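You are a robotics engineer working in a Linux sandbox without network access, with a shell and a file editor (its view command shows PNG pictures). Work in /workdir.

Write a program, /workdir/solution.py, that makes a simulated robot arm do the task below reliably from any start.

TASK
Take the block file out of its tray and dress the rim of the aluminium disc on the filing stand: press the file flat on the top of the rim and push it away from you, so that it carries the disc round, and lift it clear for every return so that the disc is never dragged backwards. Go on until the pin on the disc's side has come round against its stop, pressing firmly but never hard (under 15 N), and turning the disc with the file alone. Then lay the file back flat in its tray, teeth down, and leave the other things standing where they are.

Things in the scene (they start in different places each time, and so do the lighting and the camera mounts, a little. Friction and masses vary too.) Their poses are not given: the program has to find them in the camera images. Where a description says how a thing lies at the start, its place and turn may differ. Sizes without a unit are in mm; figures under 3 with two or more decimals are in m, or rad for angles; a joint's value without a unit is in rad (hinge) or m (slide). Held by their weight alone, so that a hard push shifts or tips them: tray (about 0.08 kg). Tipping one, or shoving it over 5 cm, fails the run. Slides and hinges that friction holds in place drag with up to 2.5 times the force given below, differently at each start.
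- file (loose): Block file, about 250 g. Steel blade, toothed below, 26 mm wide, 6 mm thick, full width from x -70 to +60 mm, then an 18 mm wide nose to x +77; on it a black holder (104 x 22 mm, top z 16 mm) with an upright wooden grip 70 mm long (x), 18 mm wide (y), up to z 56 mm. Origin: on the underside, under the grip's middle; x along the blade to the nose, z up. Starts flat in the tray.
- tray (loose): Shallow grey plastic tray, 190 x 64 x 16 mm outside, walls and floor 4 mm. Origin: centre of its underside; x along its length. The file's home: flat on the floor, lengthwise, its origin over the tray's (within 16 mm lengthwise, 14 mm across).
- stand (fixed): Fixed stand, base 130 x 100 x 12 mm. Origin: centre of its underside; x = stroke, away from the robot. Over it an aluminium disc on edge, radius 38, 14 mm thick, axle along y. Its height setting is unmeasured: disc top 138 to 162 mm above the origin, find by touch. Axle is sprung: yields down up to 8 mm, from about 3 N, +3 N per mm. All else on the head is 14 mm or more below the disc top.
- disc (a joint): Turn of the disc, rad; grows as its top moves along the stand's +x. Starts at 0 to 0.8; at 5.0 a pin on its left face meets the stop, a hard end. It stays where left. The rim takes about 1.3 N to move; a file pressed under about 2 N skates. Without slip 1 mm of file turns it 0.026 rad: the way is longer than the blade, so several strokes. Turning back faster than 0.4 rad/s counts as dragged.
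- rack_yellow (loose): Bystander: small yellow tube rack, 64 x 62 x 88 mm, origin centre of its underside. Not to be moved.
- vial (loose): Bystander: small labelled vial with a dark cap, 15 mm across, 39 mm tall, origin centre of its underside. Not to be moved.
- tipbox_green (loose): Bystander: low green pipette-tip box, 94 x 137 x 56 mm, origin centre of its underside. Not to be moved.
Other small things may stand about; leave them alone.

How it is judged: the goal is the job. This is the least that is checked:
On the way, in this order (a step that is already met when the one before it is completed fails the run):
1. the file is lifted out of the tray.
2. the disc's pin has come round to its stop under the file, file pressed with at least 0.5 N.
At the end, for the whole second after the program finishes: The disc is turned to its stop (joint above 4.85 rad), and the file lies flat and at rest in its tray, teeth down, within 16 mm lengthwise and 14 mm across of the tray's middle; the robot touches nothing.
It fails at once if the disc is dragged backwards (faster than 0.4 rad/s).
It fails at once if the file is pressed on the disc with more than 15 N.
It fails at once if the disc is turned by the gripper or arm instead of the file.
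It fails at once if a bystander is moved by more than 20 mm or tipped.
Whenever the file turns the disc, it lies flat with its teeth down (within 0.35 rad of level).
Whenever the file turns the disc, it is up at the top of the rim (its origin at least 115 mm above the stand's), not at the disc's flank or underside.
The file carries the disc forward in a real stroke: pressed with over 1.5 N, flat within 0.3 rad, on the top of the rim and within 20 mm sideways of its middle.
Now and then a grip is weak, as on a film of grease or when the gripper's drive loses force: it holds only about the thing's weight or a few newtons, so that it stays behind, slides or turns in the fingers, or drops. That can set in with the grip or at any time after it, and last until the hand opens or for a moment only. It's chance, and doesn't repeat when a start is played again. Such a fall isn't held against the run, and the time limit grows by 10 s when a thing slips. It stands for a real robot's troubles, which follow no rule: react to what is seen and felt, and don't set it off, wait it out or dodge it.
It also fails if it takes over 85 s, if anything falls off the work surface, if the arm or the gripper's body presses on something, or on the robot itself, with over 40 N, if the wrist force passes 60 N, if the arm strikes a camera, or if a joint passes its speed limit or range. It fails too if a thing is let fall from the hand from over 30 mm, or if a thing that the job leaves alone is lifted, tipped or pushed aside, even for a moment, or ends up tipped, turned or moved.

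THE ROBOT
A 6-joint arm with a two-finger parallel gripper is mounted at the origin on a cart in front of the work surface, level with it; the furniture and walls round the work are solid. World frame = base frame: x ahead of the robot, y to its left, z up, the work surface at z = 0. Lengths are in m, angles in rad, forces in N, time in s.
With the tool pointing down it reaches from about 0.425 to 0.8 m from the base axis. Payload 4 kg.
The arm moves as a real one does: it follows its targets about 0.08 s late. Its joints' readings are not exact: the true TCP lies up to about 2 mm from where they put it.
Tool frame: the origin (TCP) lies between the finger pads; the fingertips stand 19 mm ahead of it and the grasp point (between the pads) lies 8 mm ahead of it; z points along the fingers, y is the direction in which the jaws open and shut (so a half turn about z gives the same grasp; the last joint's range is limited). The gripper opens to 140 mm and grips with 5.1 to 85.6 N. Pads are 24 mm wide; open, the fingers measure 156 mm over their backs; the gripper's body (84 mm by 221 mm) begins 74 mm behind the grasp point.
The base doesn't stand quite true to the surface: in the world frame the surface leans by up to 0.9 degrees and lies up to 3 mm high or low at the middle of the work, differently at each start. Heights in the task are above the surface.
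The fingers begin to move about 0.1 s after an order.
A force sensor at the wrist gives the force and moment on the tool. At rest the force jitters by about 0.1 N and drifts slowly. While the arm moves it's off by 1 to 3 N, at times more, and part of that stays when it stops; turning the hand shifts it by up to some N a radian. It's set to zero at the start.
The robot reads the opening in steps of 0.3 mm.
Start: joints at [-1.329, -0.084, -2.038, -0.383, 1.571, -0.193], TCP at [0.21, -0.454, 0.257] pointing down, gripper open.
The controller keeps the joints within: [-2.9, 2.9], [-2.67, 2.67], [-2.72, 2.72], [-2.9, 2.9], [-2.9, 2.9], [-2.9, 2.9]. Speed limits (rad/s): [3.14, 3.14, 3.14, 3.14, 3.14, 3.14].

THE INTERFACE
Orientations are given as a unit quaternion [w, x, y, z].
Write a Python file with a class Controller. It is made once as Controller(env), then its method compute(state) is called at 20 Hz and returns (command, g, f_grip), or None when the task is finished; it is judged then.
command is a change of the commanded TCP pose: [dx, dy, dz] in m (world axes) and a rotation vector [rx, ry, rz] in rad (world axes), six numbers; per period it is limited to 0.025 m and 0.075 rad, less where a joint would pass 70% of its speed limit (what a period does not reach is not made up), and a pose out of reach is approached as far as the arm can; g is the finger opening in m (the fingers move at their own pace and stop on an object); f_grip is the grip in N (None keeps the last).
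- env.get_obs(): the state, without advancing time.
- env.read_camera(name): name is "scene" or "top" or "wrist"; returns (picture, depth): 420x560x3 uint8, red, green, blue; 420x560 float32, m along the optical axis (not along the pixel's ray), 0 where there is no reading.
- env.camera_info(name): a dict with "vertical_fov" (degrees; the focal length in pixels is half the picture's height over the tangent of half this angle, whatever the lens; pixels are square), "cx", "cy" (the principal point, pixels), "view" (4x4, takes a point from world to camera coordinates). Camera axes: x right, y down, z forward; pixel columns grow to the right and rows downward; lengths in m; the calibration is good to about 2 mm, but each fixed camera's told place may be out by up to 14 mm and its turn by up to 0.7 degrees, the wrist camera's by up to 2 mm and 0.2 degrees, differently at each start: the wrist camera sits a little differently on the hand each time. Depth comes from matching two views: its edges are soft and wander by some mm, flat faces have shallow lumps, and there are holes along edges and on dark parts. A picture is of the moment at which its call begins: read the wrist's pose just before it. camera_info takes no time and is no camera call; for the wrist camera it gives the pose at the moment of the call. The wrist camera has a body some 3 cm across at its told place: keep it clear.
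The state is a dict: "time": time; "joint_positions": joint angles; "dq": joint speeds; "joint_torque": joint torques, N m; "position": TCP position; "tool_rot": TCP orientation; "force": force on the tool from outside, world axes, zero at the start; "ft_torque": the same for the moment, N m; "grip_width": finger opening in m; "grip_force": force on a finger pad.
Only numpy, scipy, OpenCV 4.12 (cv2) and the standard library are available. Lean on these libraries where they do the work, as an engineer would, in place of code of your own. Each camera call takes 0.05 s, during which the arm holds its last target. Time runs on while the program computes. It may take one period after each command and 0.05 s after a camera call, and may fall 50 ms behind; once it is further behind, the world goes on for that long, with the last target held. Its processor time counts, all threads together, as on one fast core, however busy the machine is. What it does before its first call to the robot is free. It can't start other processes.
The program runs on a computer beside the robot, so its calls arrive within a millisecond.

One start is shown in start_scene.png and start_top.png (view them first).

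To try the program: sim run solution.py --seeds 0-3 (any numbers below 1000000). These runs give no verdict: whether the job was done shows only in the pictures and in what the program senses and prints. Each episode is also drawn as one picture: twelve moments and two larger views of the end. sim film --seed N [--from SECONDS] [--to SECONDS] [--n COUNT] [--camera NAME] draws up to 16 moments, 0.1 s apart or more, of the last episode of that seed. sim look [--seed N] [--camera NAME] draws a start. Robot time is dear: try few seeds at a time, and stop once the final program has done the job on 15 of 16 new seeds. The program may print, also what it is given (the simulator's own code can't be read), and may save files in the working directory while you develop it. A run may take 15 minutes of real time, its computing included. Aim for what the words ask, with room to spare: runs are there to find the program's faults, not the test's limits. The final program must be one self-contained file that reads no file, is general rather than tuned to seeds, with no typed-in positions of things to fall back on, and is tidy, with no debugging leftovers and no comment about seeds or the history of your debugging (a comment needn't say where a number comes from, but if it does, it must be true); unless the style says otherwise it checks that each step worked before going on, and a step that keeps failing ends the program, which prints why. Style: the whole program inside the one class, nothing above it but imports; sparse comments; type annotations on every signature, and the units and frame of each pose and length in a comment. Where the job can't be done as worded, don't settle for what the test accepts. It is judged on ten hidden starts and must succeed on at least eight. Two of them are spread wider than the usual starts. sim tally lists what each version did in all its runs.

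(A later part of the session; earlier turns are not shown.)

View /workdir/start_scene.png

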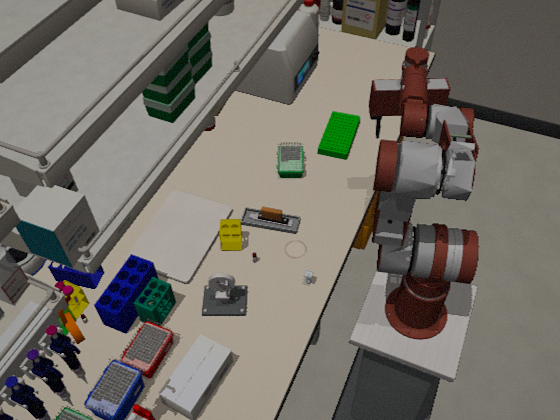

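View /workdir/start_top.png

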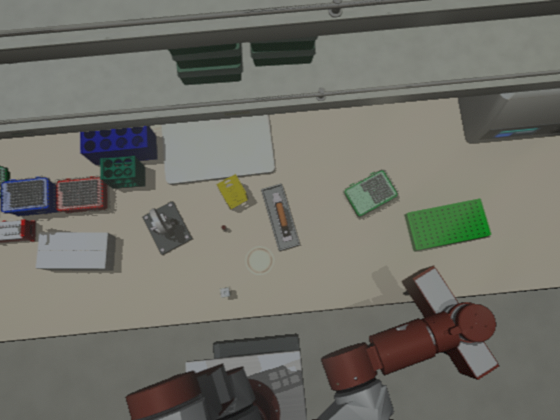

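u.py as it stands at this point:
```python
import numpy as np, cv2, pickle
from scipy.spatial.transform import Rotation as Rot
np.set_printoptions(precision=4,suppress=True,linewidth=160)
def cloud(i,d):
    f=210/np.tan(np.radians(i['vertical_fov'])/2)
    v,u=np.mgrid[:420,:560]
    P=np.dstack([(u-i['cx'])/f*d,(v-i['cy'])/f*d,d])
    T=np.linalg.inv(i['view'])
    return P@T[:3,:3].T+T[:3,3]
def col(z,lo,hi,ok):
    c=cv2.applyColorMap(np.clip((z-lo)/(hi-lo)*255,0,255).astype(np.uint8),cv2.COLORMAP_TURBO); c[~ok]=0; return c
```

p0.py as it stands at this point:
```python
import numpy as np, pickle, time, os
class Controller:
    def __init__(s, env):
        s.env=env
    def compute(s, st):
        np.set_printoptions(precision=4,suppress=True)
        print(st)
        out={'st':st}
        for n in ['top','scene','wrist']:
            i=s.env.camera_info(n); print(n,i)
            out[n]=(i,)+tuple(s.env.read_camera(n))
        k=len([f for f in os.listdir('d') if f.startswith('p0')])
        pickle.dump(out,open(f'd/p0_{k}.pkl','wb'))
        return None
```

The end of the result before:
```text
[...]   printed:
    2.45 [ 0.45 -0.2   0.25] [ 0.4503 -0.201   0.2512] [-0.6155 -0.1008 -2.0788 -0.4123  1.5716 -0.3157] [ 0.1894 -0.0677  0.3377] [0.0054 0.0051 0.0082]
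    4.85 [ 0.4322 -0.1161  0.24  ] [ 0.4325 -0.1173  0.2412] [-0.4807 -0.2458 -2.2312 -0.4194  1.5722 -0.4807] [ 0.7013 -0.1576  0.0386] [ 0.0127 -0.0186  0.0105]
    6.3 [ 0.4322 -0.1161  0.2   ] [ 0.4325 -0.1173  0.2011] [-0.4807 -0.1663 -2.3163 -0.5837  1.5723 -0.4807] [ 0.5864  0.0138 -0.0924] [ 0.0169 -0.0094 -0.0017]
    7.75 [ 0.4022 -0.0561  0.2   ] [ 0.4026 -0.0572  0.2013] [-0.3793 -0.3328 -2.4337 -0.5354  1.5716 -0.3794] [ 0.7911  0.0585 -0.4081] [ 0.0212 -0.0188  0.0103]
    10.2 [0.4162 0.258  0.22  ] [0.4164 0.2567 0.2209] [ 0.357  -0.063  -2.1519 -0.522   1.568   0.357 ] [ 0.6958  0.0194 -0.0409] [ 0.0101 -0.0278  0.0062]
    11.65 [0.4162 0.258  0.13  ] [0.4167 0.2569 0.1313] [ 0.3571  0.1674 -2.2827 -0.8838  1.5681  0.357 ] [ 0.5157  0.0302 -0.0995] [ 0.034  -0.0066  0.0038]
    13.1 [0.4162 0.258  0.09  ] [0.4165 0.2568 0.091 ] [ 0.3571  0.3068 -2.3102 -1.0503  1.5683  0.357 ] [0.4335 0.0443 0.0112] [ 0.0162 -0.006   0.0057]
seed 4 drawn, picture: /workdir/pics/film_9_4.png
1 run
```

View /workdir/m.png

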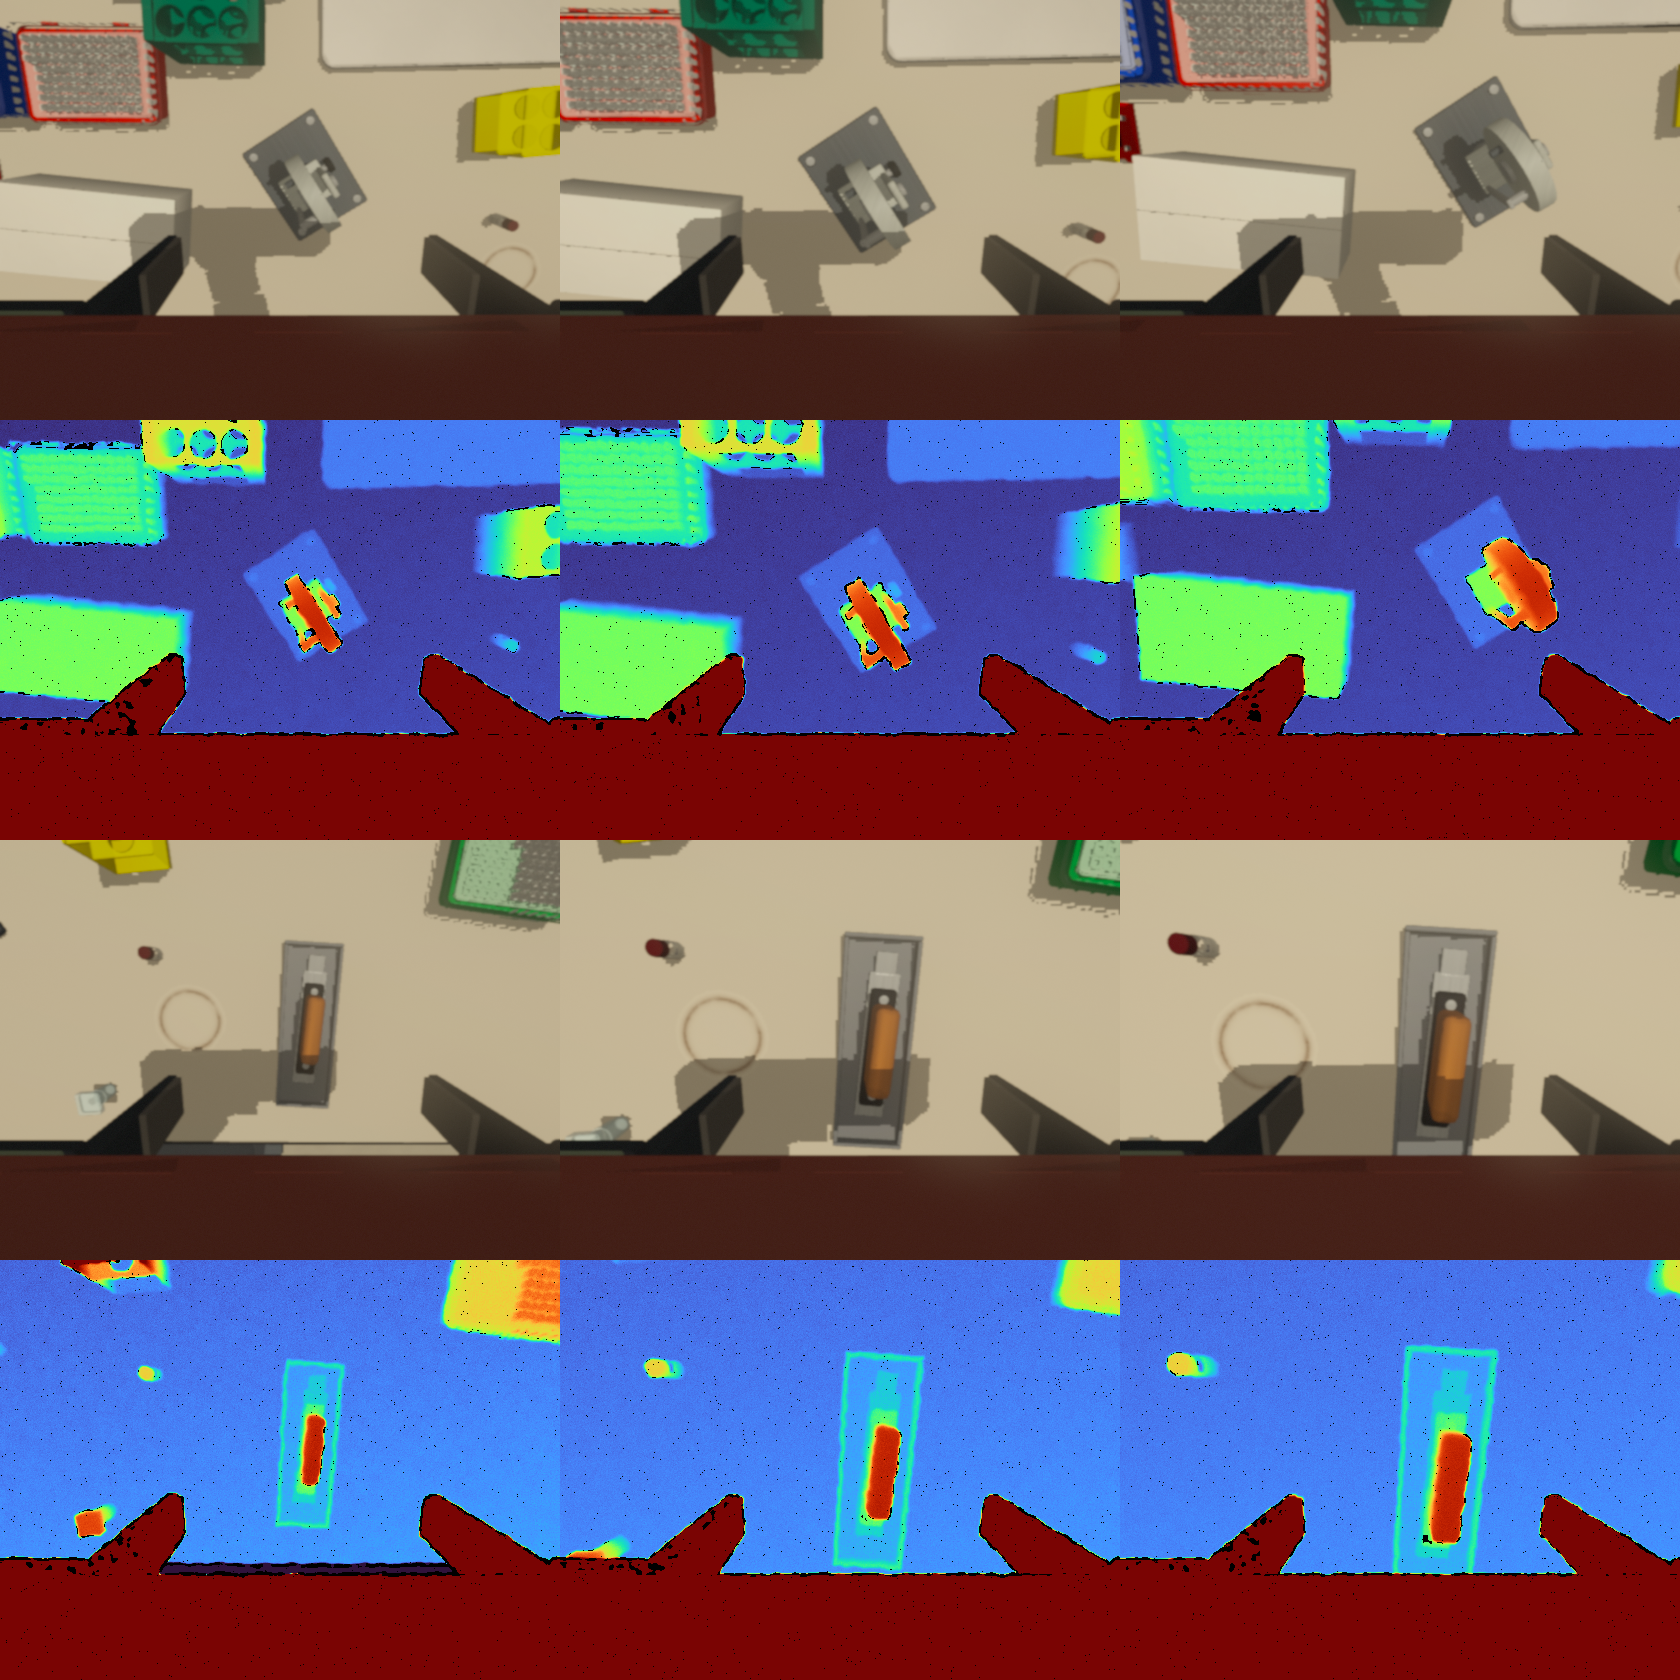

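```bash
cd /workdir; python3 -c "
from u import *
rows=[]
for f in ['d/p1_0.pkl','d/p1_1.pkl']:
  o=pickle.load(open(f,'rb')); r=[]
  for k,(u,v) in [(1,(310,190)),(2,(380,160))]:
    st,i,c,d=o[k]
    for im in [c[...,::-1],col(cloud(i,d)[...,2],.06,.17,d>0)]:
      r.append(cv2.resize(im[v-80:v+80,u-80:u+80],None,fx=3,fy=3,interpolation=cv2.INTER_CUBIC))
  rows.append(np.hstack(r))
cv2.imwrite('m.png',np.vstack(rows))"
```

View /workdir/m.png

View /workdir/pics/film_9_4.png

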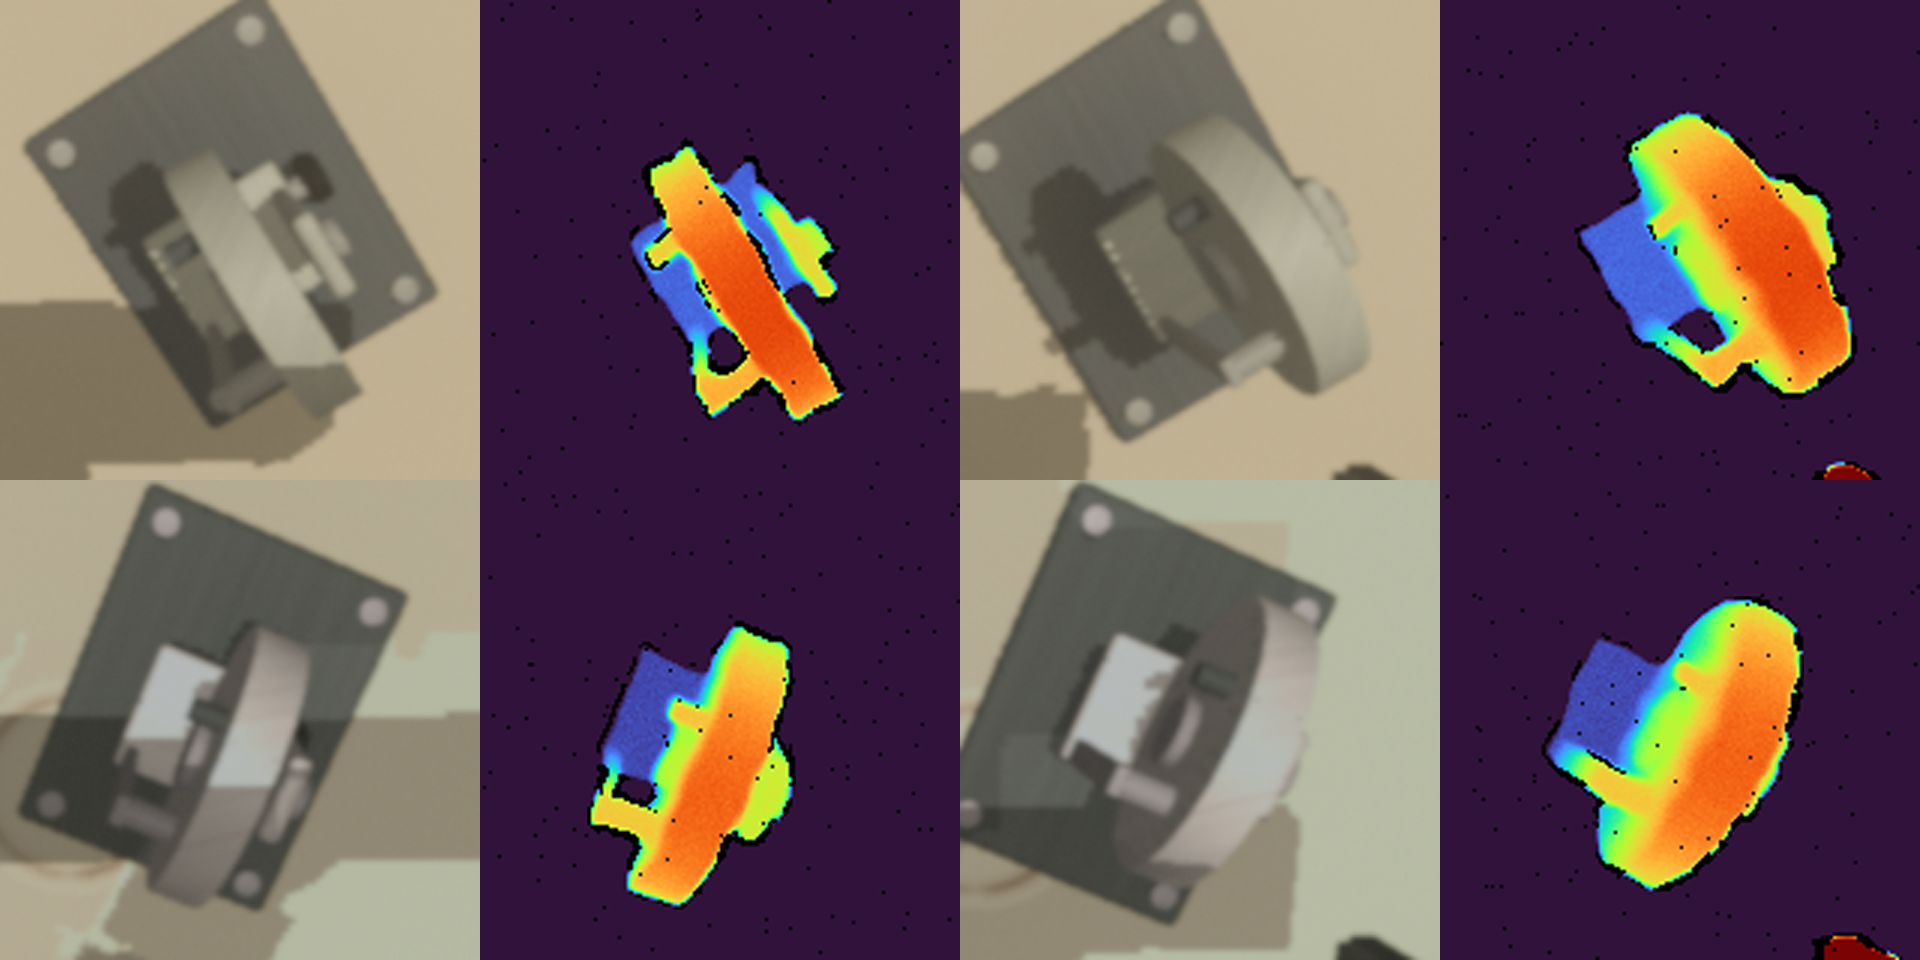

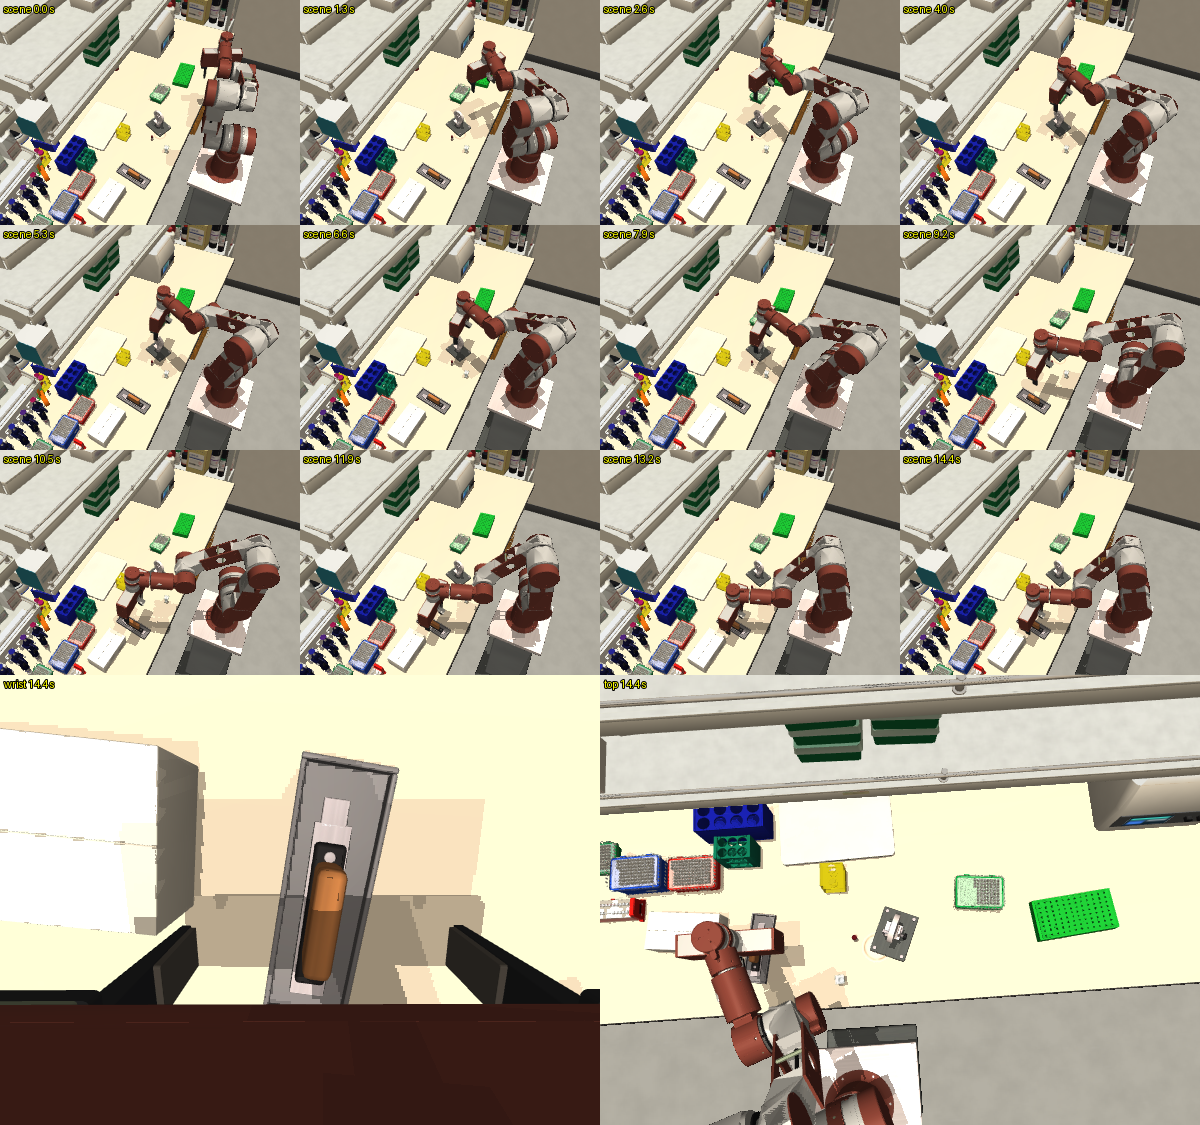

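```bash
cd /workdir; cat > g.py <<'E'
from u import *
from scipy import ndimage as ndi
def plane(P):
    m=abs(P[:,2]-np.median(P[abs(P[:,2])<.03,2]))<.01
    for t in [.005,.003,.002,.002]:
        c=np.linalg.lstsq(np.c_[P[m,:2],np.ones(m.sum())],P[m,2],rcond=None)[0]
        m=abs(P[:,2]-P[:,:2]@c[:2]-c[2])<t
    return c
def rect(xy):
    (x,y),(a,b),t=cv2.minAreaRect((xy*1000).astype(np.float32)); t=np.radians(t)
    if b>a:a,b,t=b,a,t+np.pi/2
    return np.array([x,y])/1000,(t+np.pi/2)%np.pi-np.pi/2,a,b
def draw(L,ax,s=5000):
    im=np.zeros((600,900,3),np.uint8)
    k=3-sum(ax)
    cc=col(L[:,k][None],np.percentile(L[:,k],1),np.percentile(L[:,k],99),np.ones((1,len(L)),bool))[0]
    for v in range(0,600,50): im[v]=50
    for u in range(0,900,50): im[:,u]=50
    for p,c in zip(L,cc): cv2.circle(im,(int(450+p[ax[0]]*s),int(300-p[ax[1]]*s)),1,c.tolist(),-1)
    return im
if __name__=='__main__':
  rows=[]
  for f in ['d/p1_0.pkl','d/p1_1.pkl']:
    o=pickle.load(open(f,'rb'))
    for k,(st,i,c,d) in enumerate(o):
        P=cloud(i,d); pl=plane(P[d>0][::7]); h=P[...,2]-P[...,:2]@pl[:2]-pl[2]
        cen=o[0 if k<3 else 3][0]['position'][:2]
        near=(np.linalg.norm(P[...,:2]-cen,axis=2)<.12)&(d>.0)
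        lab,n=ndi.label(near&(h>.007)&(h<.18)&(h<st['position'][2]-.025))
        m=lab==np.argmax(np.bincount(lab[lab>0]))
        if k<3:
            b=rect(P[m&(h<.016)][:,:2]); top=np.percentile(h[m],99); dm=near&(h>top-.01)&(h<top+.005)
            print('base',b,'top',top,rect(P[dm][:,:2]),pl)
            L=Rot.from_euler('z',-b[1]).apply(np.c_[P[near][:,:2]-b[0],h[near]-top+.038]); L=L[(L[:,2]>-.06)&(L[:,2]<.045)]
            if k==1: rows.append(np.hstack([draw(L,(0,1)),draw(L,(0,2))]))
        else:
            b=rect(P[m&(h>.01)&(h<.02)][:,:2]); gm=near&(h>.048)&(h<.065)&(np.linalg.norm(P[...,:2]-cen,axis=2)<.05)
            print('tray',b,rect(P[gm][:,:2]),np.percentile(h[gm],[50,90]),pl)
            L=Rot.from_euler('z',-b[1]).apply(np.c_[P[m][:,:2]-b[0],h[m]-.03])
            if k==4 and f[-5]=='0': rows.append(np.hstack([draw(L,(0,1)),draw(L,(0,2))]))
  cv2.imwrite('m.png',np.vstack(rows))
E
python3 g.py
```

View /workdir/m.png

```text
base (array([0.5305, 0.1963]), np.float64(0.5645703771257047), 142.92462158203125, 101.78488159179688) top 0.15010902486960553 (array([0.5328, 0.258 ]), np.float64(-1.4792940648695172), 148.05047607421875, 48.630950927734375) [-0.0134 -0.0036  0.0095]
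base (array([0.5269, 0.1946]), np.float64(0.5596010516896714), 149.93882751464844, 100.89241027832031) top 0.15012462321382206 (array([0.5142, 0.2065]), np.float64(-1.1833623478607729), 195.58584594726562, 90.79166412353516) [-0.0133 -0.0037  0.0093]
base (array([0.5365, 0.1955]), np.float64(0.5591599656341271), 132.4572296142578, 108.99446105957031) top 0.1501518475384858 (array([0.4699, 0.2116]), np.float64(0.6965802763047062), 142.77349853515625, 123.15293884277344) [-0.013  -0.0035  0.0093]
tray (array([ 0.4095, -0.2129]), np.float64(-0.0966065680167878), 144.0727996826172, 30.184804916381836) (array([ 0.4063, -0.2104]), np.float64(-0.0750389579287809), 71.41732788085938, 18.655485153198242) [0.0589 0.0604] [-0.0156 -0.0032  0.0091]
tray (array([ 0.4093, -0.2137]), np.float64(-0.09436844743668527), 145.36935424804688, 32.168067932128906) (array([ 0.4057, -0.2101]), np.float64(-0.10651059779468319), 72.3626480102539, 18.884902954101562) [0.0591 0.0603] [-0.0158 -0.0031  0.009 ]
tray (array([ 0.4089, -0.2135]), np.float64(-0.09994750360429272), 144.1170654296875, 33.18666458129883) (array([ 0.3925, -0.2058]), np.float64(-0.31928944572485385), 98.13814544677734, 32.2374267578125) [0.0591 0.0603] [-0.0157 -0.0031  0.0089]
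base (array([ 0.4421, -0.1239]), np.float64(-0.4040257721309404), 130.6609344482422, 100.92594909667969) top 0.14290621500250764 (array([ 0.4254, -0.0782]), np.float64(-1.1618373483502071), 139.24337768554688, 41.51081085205078) [-0.0116 -0.0052  0.0088]
base (array([ 0.4374, -0.1215]), np.float64(-0.4071769574907762), 140.4157257080078, 101.32612609863281) top 0.1429599929113079 (array([ 0.4223, -0.117 ]), np.float64(1.5419371148003074), 187.5346221923828, 96.81456756591797) [-0.0117 -0.0053  0.0087]
base (array([ 0.4392, -0.1307]), np.float64(-0.3939189426360352), 131.0452117919922, 117.14433288574219) top 0.14289713437178983 (array([ 0.3858, -0.1204]), np.float64(-0.6018961111207926), 148.0395965576172, 87.51786041259766) [-0.0115 -0.0054  0.0087]
tray (array([0.4545, 0.3465]), np.float64(-0.2831660623829091), 96.37106323242188, 13.887420654296875) (array([0.4237, 0.2532]), np.float64(-0.12689896015200297), 69.33211517333984, 19.077428817749023) [0.0591 0.0605] [-0.0095 -0.0054  0.0089]
tray (array([0.4519, 0.348 ]), np.float64(-0.3326744933635917), 100.81290435791016, 18.4320068359375) (array([0.4227, 0.2538]), np.float64(-0.13390094329003954), 72.12870025634766, 19.224145889282227) [0.0591 0.0603] [-0.0096 -0.0054  0.0086]
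tray (array([0.4269, 0.2508]), np.float64(-0.14732220991960254), 144.9229736328125, 30.61856460571289) (array([0.4152, 0.2529]), np.float64(0.15953949470985496), 84.6384048461914, 34.7705078125) [0.0591 0.0602] [-0.0096 -0.0054  0.0084]
```

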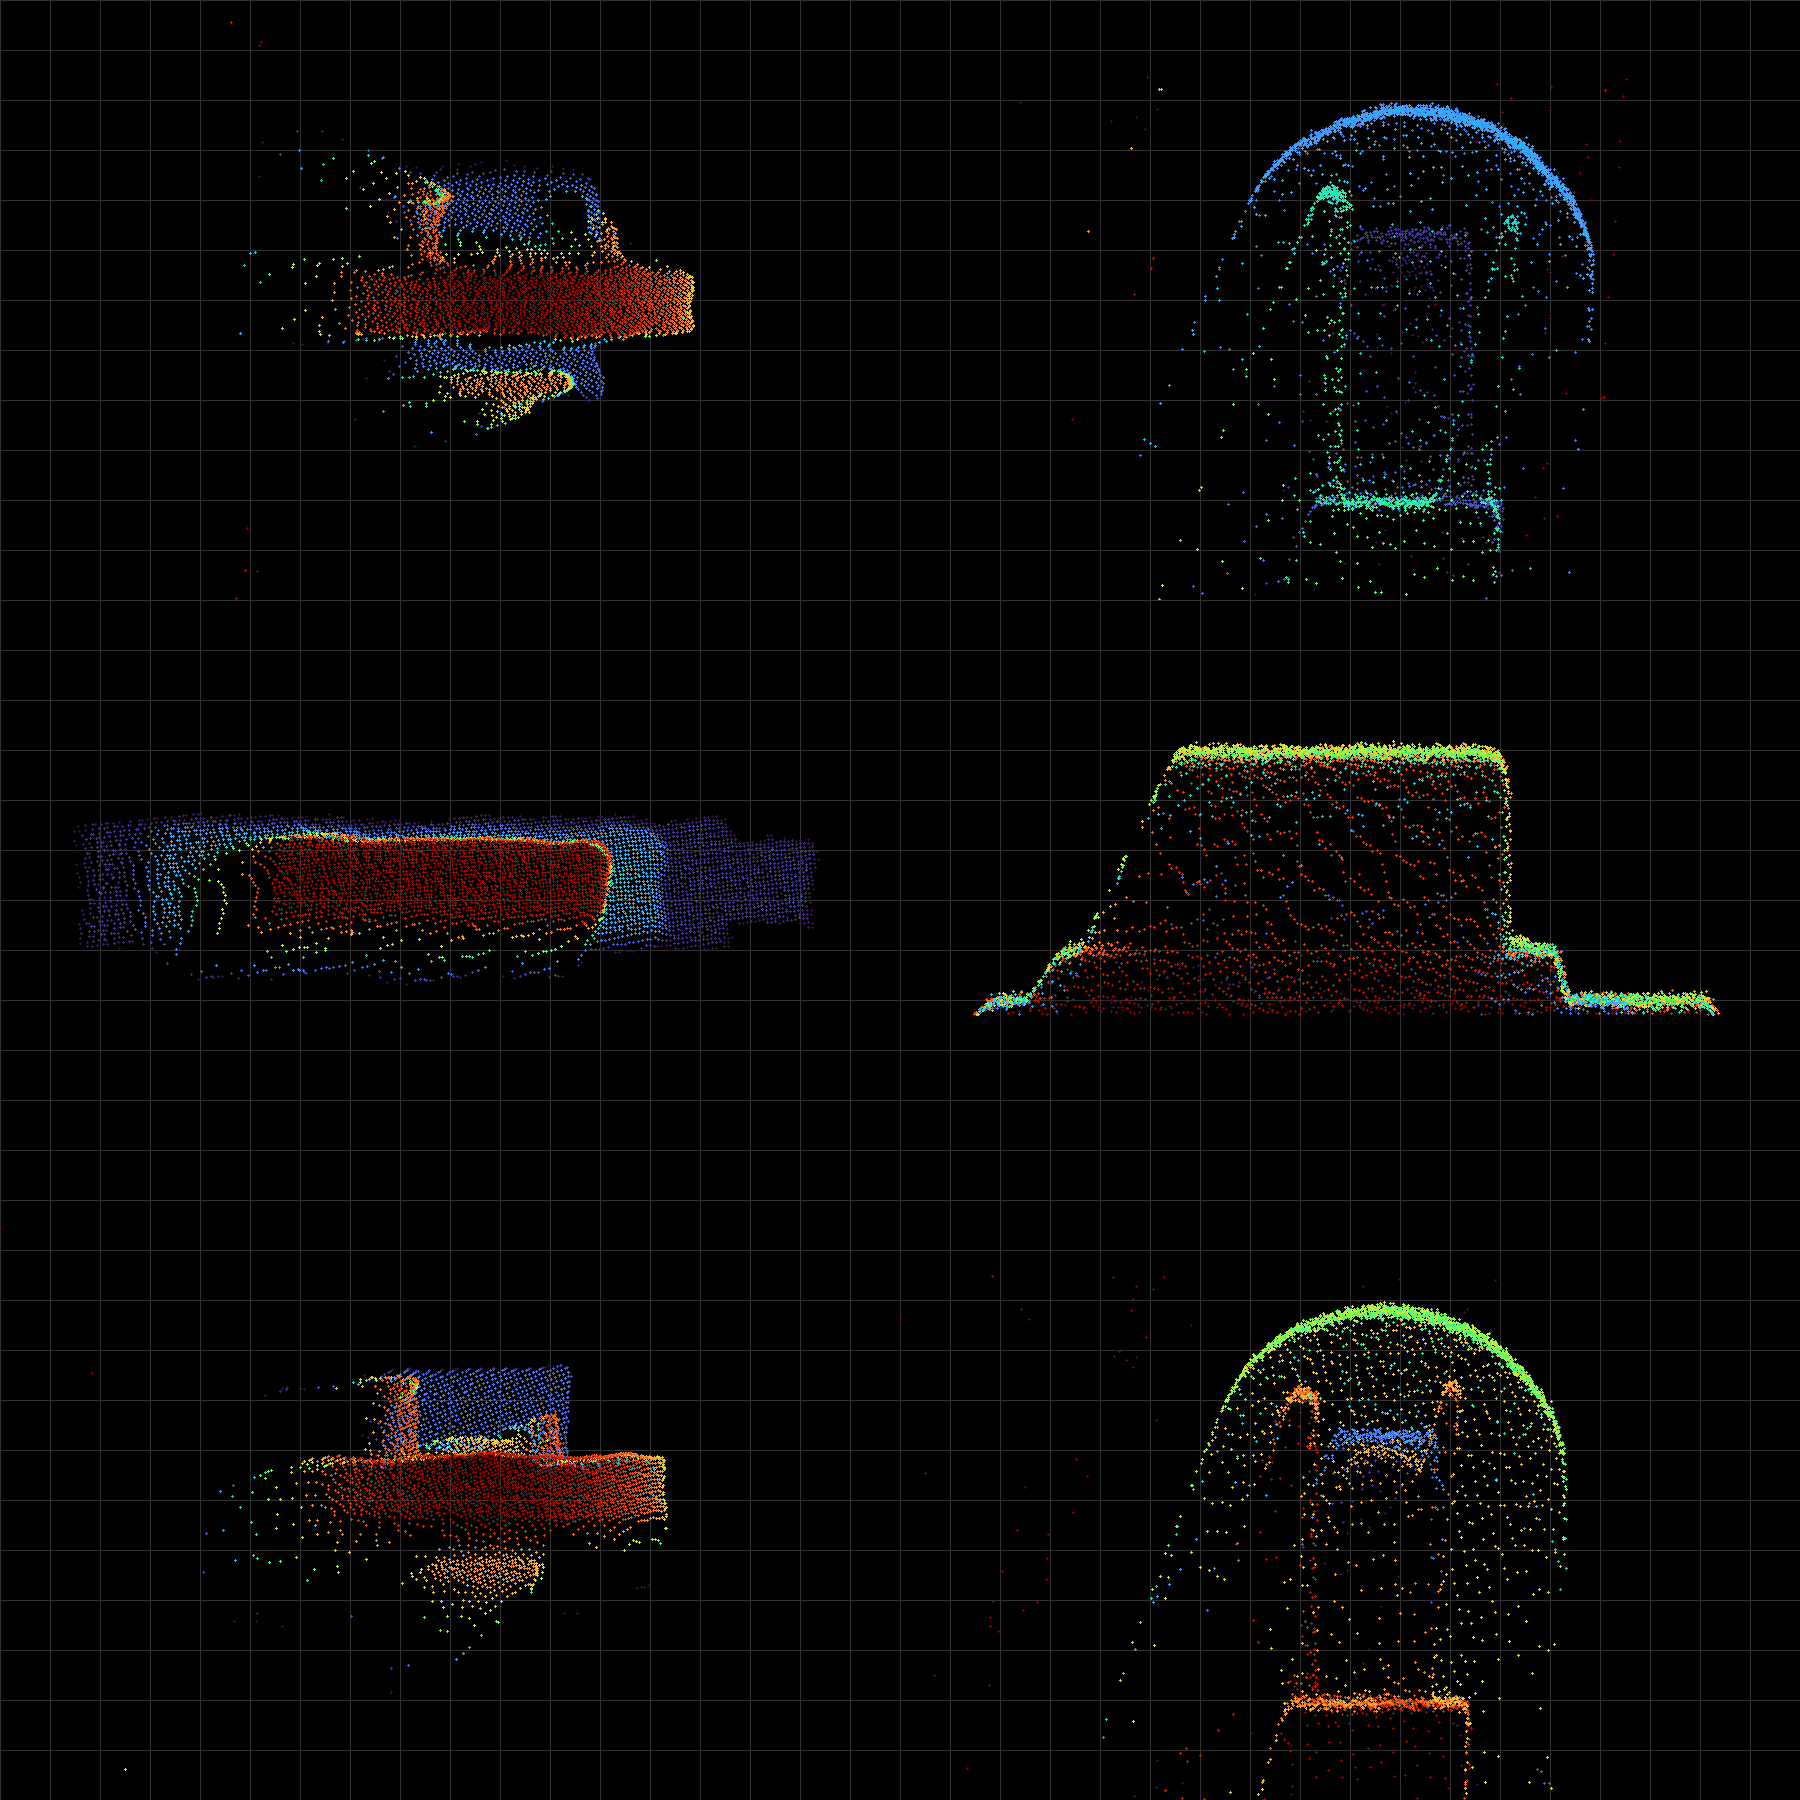

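```bash
cd /workdir; cat > solution.py <<'E'
from collections.abc import Generator
from typing import Any

import cv2
import numpy as np
from scipy import ndimage
from scipy.optimize import least_squares
from scipy.spatial.transform import Rotation


class Controller:
    """Files the disc round to its stop and lays the file back in its tray.

    Units: m, rad, N, s. A pose is a 4x4 matrix that takes an object's frame to the world frame
    unless its comment names another; points are rows of (x, y, z).
    """

    Order = tuple[np.ndarray, float, float]
    Steps = Generator[Order, None, Any]

    class Fault(Exception):
        """A step did not work."""

    DT = 0.05
    DISC_RADIUS = 0.038
    # Blade, nose, holder, grip: (centre, half sizes), m, file frame.
    FILE_BOXES = np.array([[[-0.005, 0, 0.003], [0.065, 0.013, 0.003]],
                           [[0.0685, 0, 0.003], [0.0085, 0.009, 0.003]],
                           [[0, 0, 0.011], [0.052, 0.011, 0.005]],
                           [[0, 0, 0.036], [0.035, 0.009, 0.020]]])
    DOWN = np.diag([1.0, -1.0, -1.0, 1.0])  # tool pointing down, in any z-up frame
    GRASP_HEIGHT = 0.0385  # m, TCP over the file's underside: fingertips just above the holder
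    GRIP_FORCE = 75.0
    PRESS = 7.5

    def __init__(self, env: Any) -> None:
        self.env = env
        self.state = env.get_obs()
        self.target = self.tcp()  # commanded TCP pose
        self.opening = 0.14  # m, ordered finger gap
        self.steps = self.job()

    def compute(self, state: dict) -> Order | None:
        self.state = state
        try:
            return next(self.steps, None)
        except self.Fault as fault:
            print(f"Giving up: {fault}")
            return None

    # Geometry

    @staticmethod
    def pose(x: float = 0.0, y: float = 0.0, z: float = 0.0, yaw: float = 0.0) -> np.ndarray:
        # Shift (m) and turn about z (rad) in the frame it is multiplied onto.
        c, s = np.cos(yaw), np.sin(yaw)
        return np.array([[c, -s, 0, x], [s, c, 0, y], [0, 0, 1, z], [0, 0, 0, 1.0]])

    @staticmethod
    def local(frame: np.ndarray, points: np.ndarray) -> np.ndarray:
        # World points (m) in the given frame.
        return (points - frame[:3, 3]) @ frame[:3, :3]

    @staticmethod
    def strip(xy: np.ndarray) -> tuple[np.ndarray, float, np.ndarray]:
        # Middle (m), heading within a quarter turn of +x (rad), and length and width (m) of a
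        # patch of points, in their frame.
        axis = np.linalg.eigh(np.cov(xy.T))[1][:, 1]
        axis = axis if axis[0] >= 0 else -axis
        axes = np.array([axis, [-axis[1], axis[0]]])
        low, high = np.percentile(xy @ axes.T, [1, 99], axis=0)
        return (low + high) / 2 @ axes, float(np.arctan2(axis[1], axis[0])), high - low

    def tcp(self) -> np.ndarray:
        tcp = self.pose(*self.state["position"])
        tcp[:3, :3] = Rotation.from_quat(self.state["tool_rot"], scalar_first=True).as_matrix()
        return tcp

    # Seeing

    def look(self, camera: str) -> tuple[np.ndarray, np.ndarray, np.ndarray]:
        # Per pixel: the world point (m, NaN without a reading), the HSV colour, and whether it
        # lies on a face rather than on a soft depth edge.
        self.state = self.env.get_obs()
        info = self.env.camera_info(camera)
        picture, depth = self.env.read_camera(camera)
        depth = np.where(depth > 0, depth, cv2.medianBlur(depth, 3))
        focal = depth.shape[0] / 2 / np.tan(np.radians(info["vertical_fov"]) / 2)
        rows, cols = np.indices(depth.shape, dtype=np.float32)
        rays = np.dstack([(cols - info["cx"]) / focal, (rows - info["cy"]) / focal, np.ones_like(rows)])
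        points = self.local(np.asarray(info["view"]), rays * np.where(depth > 0, depth, np.nan)[..., None])
        relief = cv2.morphologyEx(depth, cv2.MORPH_GRADIENT, np.ones((3, 3), np.uint8))
        return points, cv2.cvtColor(picture, cv2.COLOR_RGB2HSV), relief < 5 * depth / focal

    def find_bench(self, points: np.ndarray) -> np.ndarray:
        # Frame lying in the work surface, its origin at the base axis and its x ahead.
        sample = points[::4, ::4].reshape(-1, 3)
        sample = sample[(np.abs(sample[:, 2]) < 0.04) & (sample[:, 0] > 0.3)]
        if len(sample) < 300:
            raise self.Fault("the work surface is not in view")
        design = np.c_[sample[:, :2], np.ones(len(sample))]
        plane = np.array([0, 0, np.percentile(sample[:, 2], 35)])
        for band in (0.010, 0.006, 0.004, 0.003):
            flat = np.abs(sample[:, 2] - design @ plane) < band
            plane = np.linalg.lstsq(design[flat], sample[flat, 2], rcond=None)[0]
        bench = self.pose(z=plane[2])
        bench[:3, :3] = Rotation.from_rotvec([plane[1], -plane[0], 0]).as_matrix()
        return bench

    @staticmethod
    def blobs(mask: np.ndarray, least: int) -> list[np.ndarray]:
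        count, labels, stats, _ = cv2.connectedComponentsWithStats(mask.astype(np.uint8))
        order = 1 + np.argsort(-stats[1:, cv2.CC_STAT_AREA])
        return [labels == k for k in order[:12] if stats[k, cv2.CC_STAT_AREA] >= least]

    @staticmethod
    def wooden(hsv: np.ndarray) -> np.ndarray:
        return cv2.inRange(hsv, (7, 110, 30), (20, 255, 255)) > 0

    def spot_disc(self, points: np.ndarray, hsv: np.ndarray) -> np.ndarray:
        # Rough pose, on the work surface, of the tall, slim, grey thing that stands free.
        p = self.local(self.find_bench(points), points)
        tall = (p[..., 2] > 0.115) & (p[..., 2] < 0.18) & (p[..., 0] > 0.3) & (hsv[..., 1] < 90)
        tall &= np.hypot(p[..., 0], p[..., 1]) < 0.8
        for blob in self.blobs(tall, 20):
            top = np.percentile(p[blob, 2], 90)
            middle, yaw, size = self.strip(p[blob & (p[..., 2] > top - 0.016), :2])
            radius = np.hypot(p[..., 0] - middle[0], p[..., 1] - middle[1])
            around = p[(radius > 0.04) & (radius < 0.07), 2]
            if top > 0.125 and 0.025 < size[0] < 0.09 and size[1] < 0.045 and np.median(around) < 0.025:
                return self.pose(*middle, yaw=yaw)
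        raise self.Fault("the filing stand is not in view")

    def spot_file(self, points: np.ndarray, hsv: np.ndarray) -> np.ndarray:
        # Rough pose, on the work surface, of the wooden grip.
        p = self.local(self.find_bench(points), points)
        wood = self.wooden(hsv) & (p[..., 2] > 0.008) & (p[..., 2] < 0.2) & (p[..., 0] > 0.25)
        wood &= np.hypot(p[..., 0], p[..., 1]) < 0.8
        strips = [self.strip(p[blob, :2]) for blob in self.blobs(wood, 40)]
        strips = [s for s in strips if 0.045 < s[2][0] < 0.1 and s[2][1] < 0.05]
        if not strips:
            raise self.Fault("the file is not in view")
        middle, yaw, _ = min(strips, key=lambda s: np.abs(s[2] - [0.07, 0.02]).sum())
        return self.pose(*middle, yaw=yaw)

    def fit_disc(self, points: np.ndarray, rough: np.ndarray) -> np.ndarray:
        # Pose of the top of the rim: x along the stroke, z up from the work surface.
        bench = self.find_bench(points)
        p = self.local(bench, points)
        near = np.hypot(p[..., 0] - rough[0, 3], p[..., 1] - rough[1, 3]) < 0.055
        heads = self.blobs(near & (p[..., 2] > 0.122) & (p[..., 2] < 0.17), 200)
        if not heads:
            raise self.Fault("the disc is not under the wrist camera")
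        head = p[heads[0]]
        top = np.percentile(head[:, 2], 98)
        middle, yaw, size = self.strip(head[head[:, 2] > top - 0.011, :2])
        frame = self.pose(*middle, top, yaw)
        rim = self.local(frame, head)
        rim = rim[(np.abs(rim[:, 1]) < 0.004) & (rim[:, 2] > -0.015)]
        fit = least_squares(
            lambda v: np.hypot(rim[:, 0] - v[0], rim[:, 2] - v[1] + self.DISC_RADIUS) - self.DISC_RADIUS,
            [0, 0], loss="soft_l1", f_scale=0.0005)
        if np.median(np.abs(fit.fun)) > 0.001 or not 0.009 < size[1] < 0.021:
            raise self.Fault("what stands under the wrist camera is not the disc")
        return bench @ frame @ self.pose(fit.x[0], 0, fit.x[1])

    def fit_tray(self, points: np.ndarray, rough: np.ndarray) -> np.ndarray:
        # Pose of the tray, from the top of its walls.
        bench = self.find_bench(points)
        x, y, _ = self.local(bench, rough[:3, 3])
        frame = bench @ self.pose(x, y, 0, np.arctan2(rough[1, 0], rough[0, 0]))
        p = self.local(frame, points).reshape(-1, 3)
        p = p[(np.abs(p[:, 0]) < 0.13) & (np.abs(p[:, 1]) < 0.06) & (np.abs(p[:, 2] - 0.0148) < 0.003)]
        if len(p) < 150:
            raise self.Fault("the tray is not under the wrist camera")

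        def off_wall(v: np.ndarray) -> np.ndarray:
            q = self.local(self.pose(v[0], v[1], 0, v[2]), p)
            return np.maximum(np.abs(q[:, 0]) - 0.093, np.abs(q[:, 1]) - 0.030)

        fits = [least_squares(off_wall, [dx, dy, 0], loss="arctan", f_scale=0.004, x_scale=[1, 1, 10], max_nfev=20)
                for dx in (-0.01, 0.01) for dy in (-0.008, 0.008)]
        fit = min(fits, key=lambda f: f.cost)
        if np.sum(np.abs(fit.fun) < 0.003) < 150:
            raise self.Fault("what lies under the wrist camera is not the tray")
        return frame @ self.pose(fit.x[0], fit.x[1], 0, fit.x[2])
E
cat > off.py <<'E'
from u import *
import time, importlib, solution
class Env:
    def set(s,st,i,c,d): s.a=(st,i,c,d)
    def get_obs(s): return s.a[0]
    def camera_info(s,n): return s.a[1]
    def read_camera(s,n): return s.a[2],s.a[3]
solution.Controller.job=getattr(solution.Controller,'job',lambda s:None)
def mk(*a):
    e=Env(); e.set(*a); return solution.Controller(e)
def sh(T): return np.r_[T[:3,3],Rot.from_matrix(T[:3,:3]).as_euler('xyz')]
E
python3 -c "
from off import *
R={}
for k in range(7):
  o=pickle.load(open(f'd/p0_{k}.pkl','rb')); C=mk(o['st'],*o['top']); t=time.time(); p,h,f=C.look('top')
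  R[k]=C.spot_disc(p,h),C.spot_file(p,h); print(sh(R[k][0]),sh(R[k][1]),time.time()-t)
for n,j in [(0,0),(1,3)]:
  o=pickle.load(open(f'd/p1_{n}.pkl','rb'))
  for k,a in enumerate(o):
    C=mk(*a);t=time.time(); p,h,f=C.look('wrist')
    if k<3: print('disc',sh(C.fit_disc(p,R[j][0])),time.time()-t)
    else: F=C.spot_file(p,h); print('tray',sh(C.fit_tray(p,F)),sh(F),time.time()-t)
"
```

```text
[0.5234 0.2205 0.     0.     0.     0.6051] [ 0.3995 -0.1918  0.      0.      0.     -0.0818] 0.06545233726501465
[0.5193 0.1731 0.     0.     0.     0.3954] [ 0.5068 -0.1104  0.      0.      0.     -0.0662] 0.04725956916809082
[0.4458 0.1943 0.     0.     0.     0.3613] [ 0.4073 -0.1518  0.      0.      0.      0.101 ] 0.036992549896240234
[ 0.432  -0.1156  0.      0.      0.     -0.3851] [ 0.4154  0.263   0.      0.      0.     -0.1584] 0.03234553337097168
[0.4379 0.1259 0.     0.     0.     0.1688] [ 0.4713 -0.1124  0.      0.      0.     -0.2789] 0.03248739242553711
[ 0.469  -0.1149  0.      0.      0.     -0.1192] [ 0.4755  0.0902  0.      0.      0.     -0.1136] 0.03283858299255371
[ 0.5334 -0.1481  0.      0.      0.     -0.2932] [ 0.4523  0.0354  0.      0.      0.     -0.2231] 0.03512907028198242
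disc [0.5374 0.2004 0.1517 0.0043 0.0134 0.5684] 0.02717733383178711
disc [0.5373 0.2005 0.1514 0.004  0.0132 0.561 ] 0.021730422973632812
disc [0.5374 0.2005 0.1516 0.0041 0.0131 0.559 ] 0.021083831787109375
tray [ 0.4013 -0.2079  0.0036 -0.0041  0.0157 -0.0584] [ 0.4053 -0.2099  0.      0.      0.     -0.0942] 0.04533743858337402
tray [ 0.4014 -0.2075  0.0033 -0.0041  0.0159 -0.0594] [ 0.4053 -0.2095  0.      0.      0.     -0.0998] 0.05683255195617676
tray [ 0.4008 -0.2073  0.0033 -0.0042  0.016  -0.0583] [ 0.4044 -0.2094  0.      0.      0.     -0.0964] 0.05721926689147949
disc [ 0.444  -0.1229  0.1471 -0.0098  0.0087 -0.4258] 0.02278614044189453
disc [ 0.4441 -0.1223  0.147  -0.0097  0.0085 -0.4174] 0.022536754608154297
disc [ 0.4436 -0.1226  0.147  -0.0093  0.0084 -0.397 ] 0.02200031280517578
tray [ 0.4296  0.2501  0.0034 -0.0071  0.0086 -0.166 ] [ 0.4227  0.2539  0.      0.      0.     -0.1371] 0.04347538948059082
tray [ 0.4297  0.2504  0.0031 -0.0069  0.0091 -0.1645] [ 0.4237  0.254   0.      0.      0.     -0.1439] 0.050423383712768555
tray [ 0.4287  0.2509  0.003  -0.0068  0.0091 -0.1647] [ 0.4224  0.2543  0.      0.      0.     -0.1443] 0.05877399444580078
```

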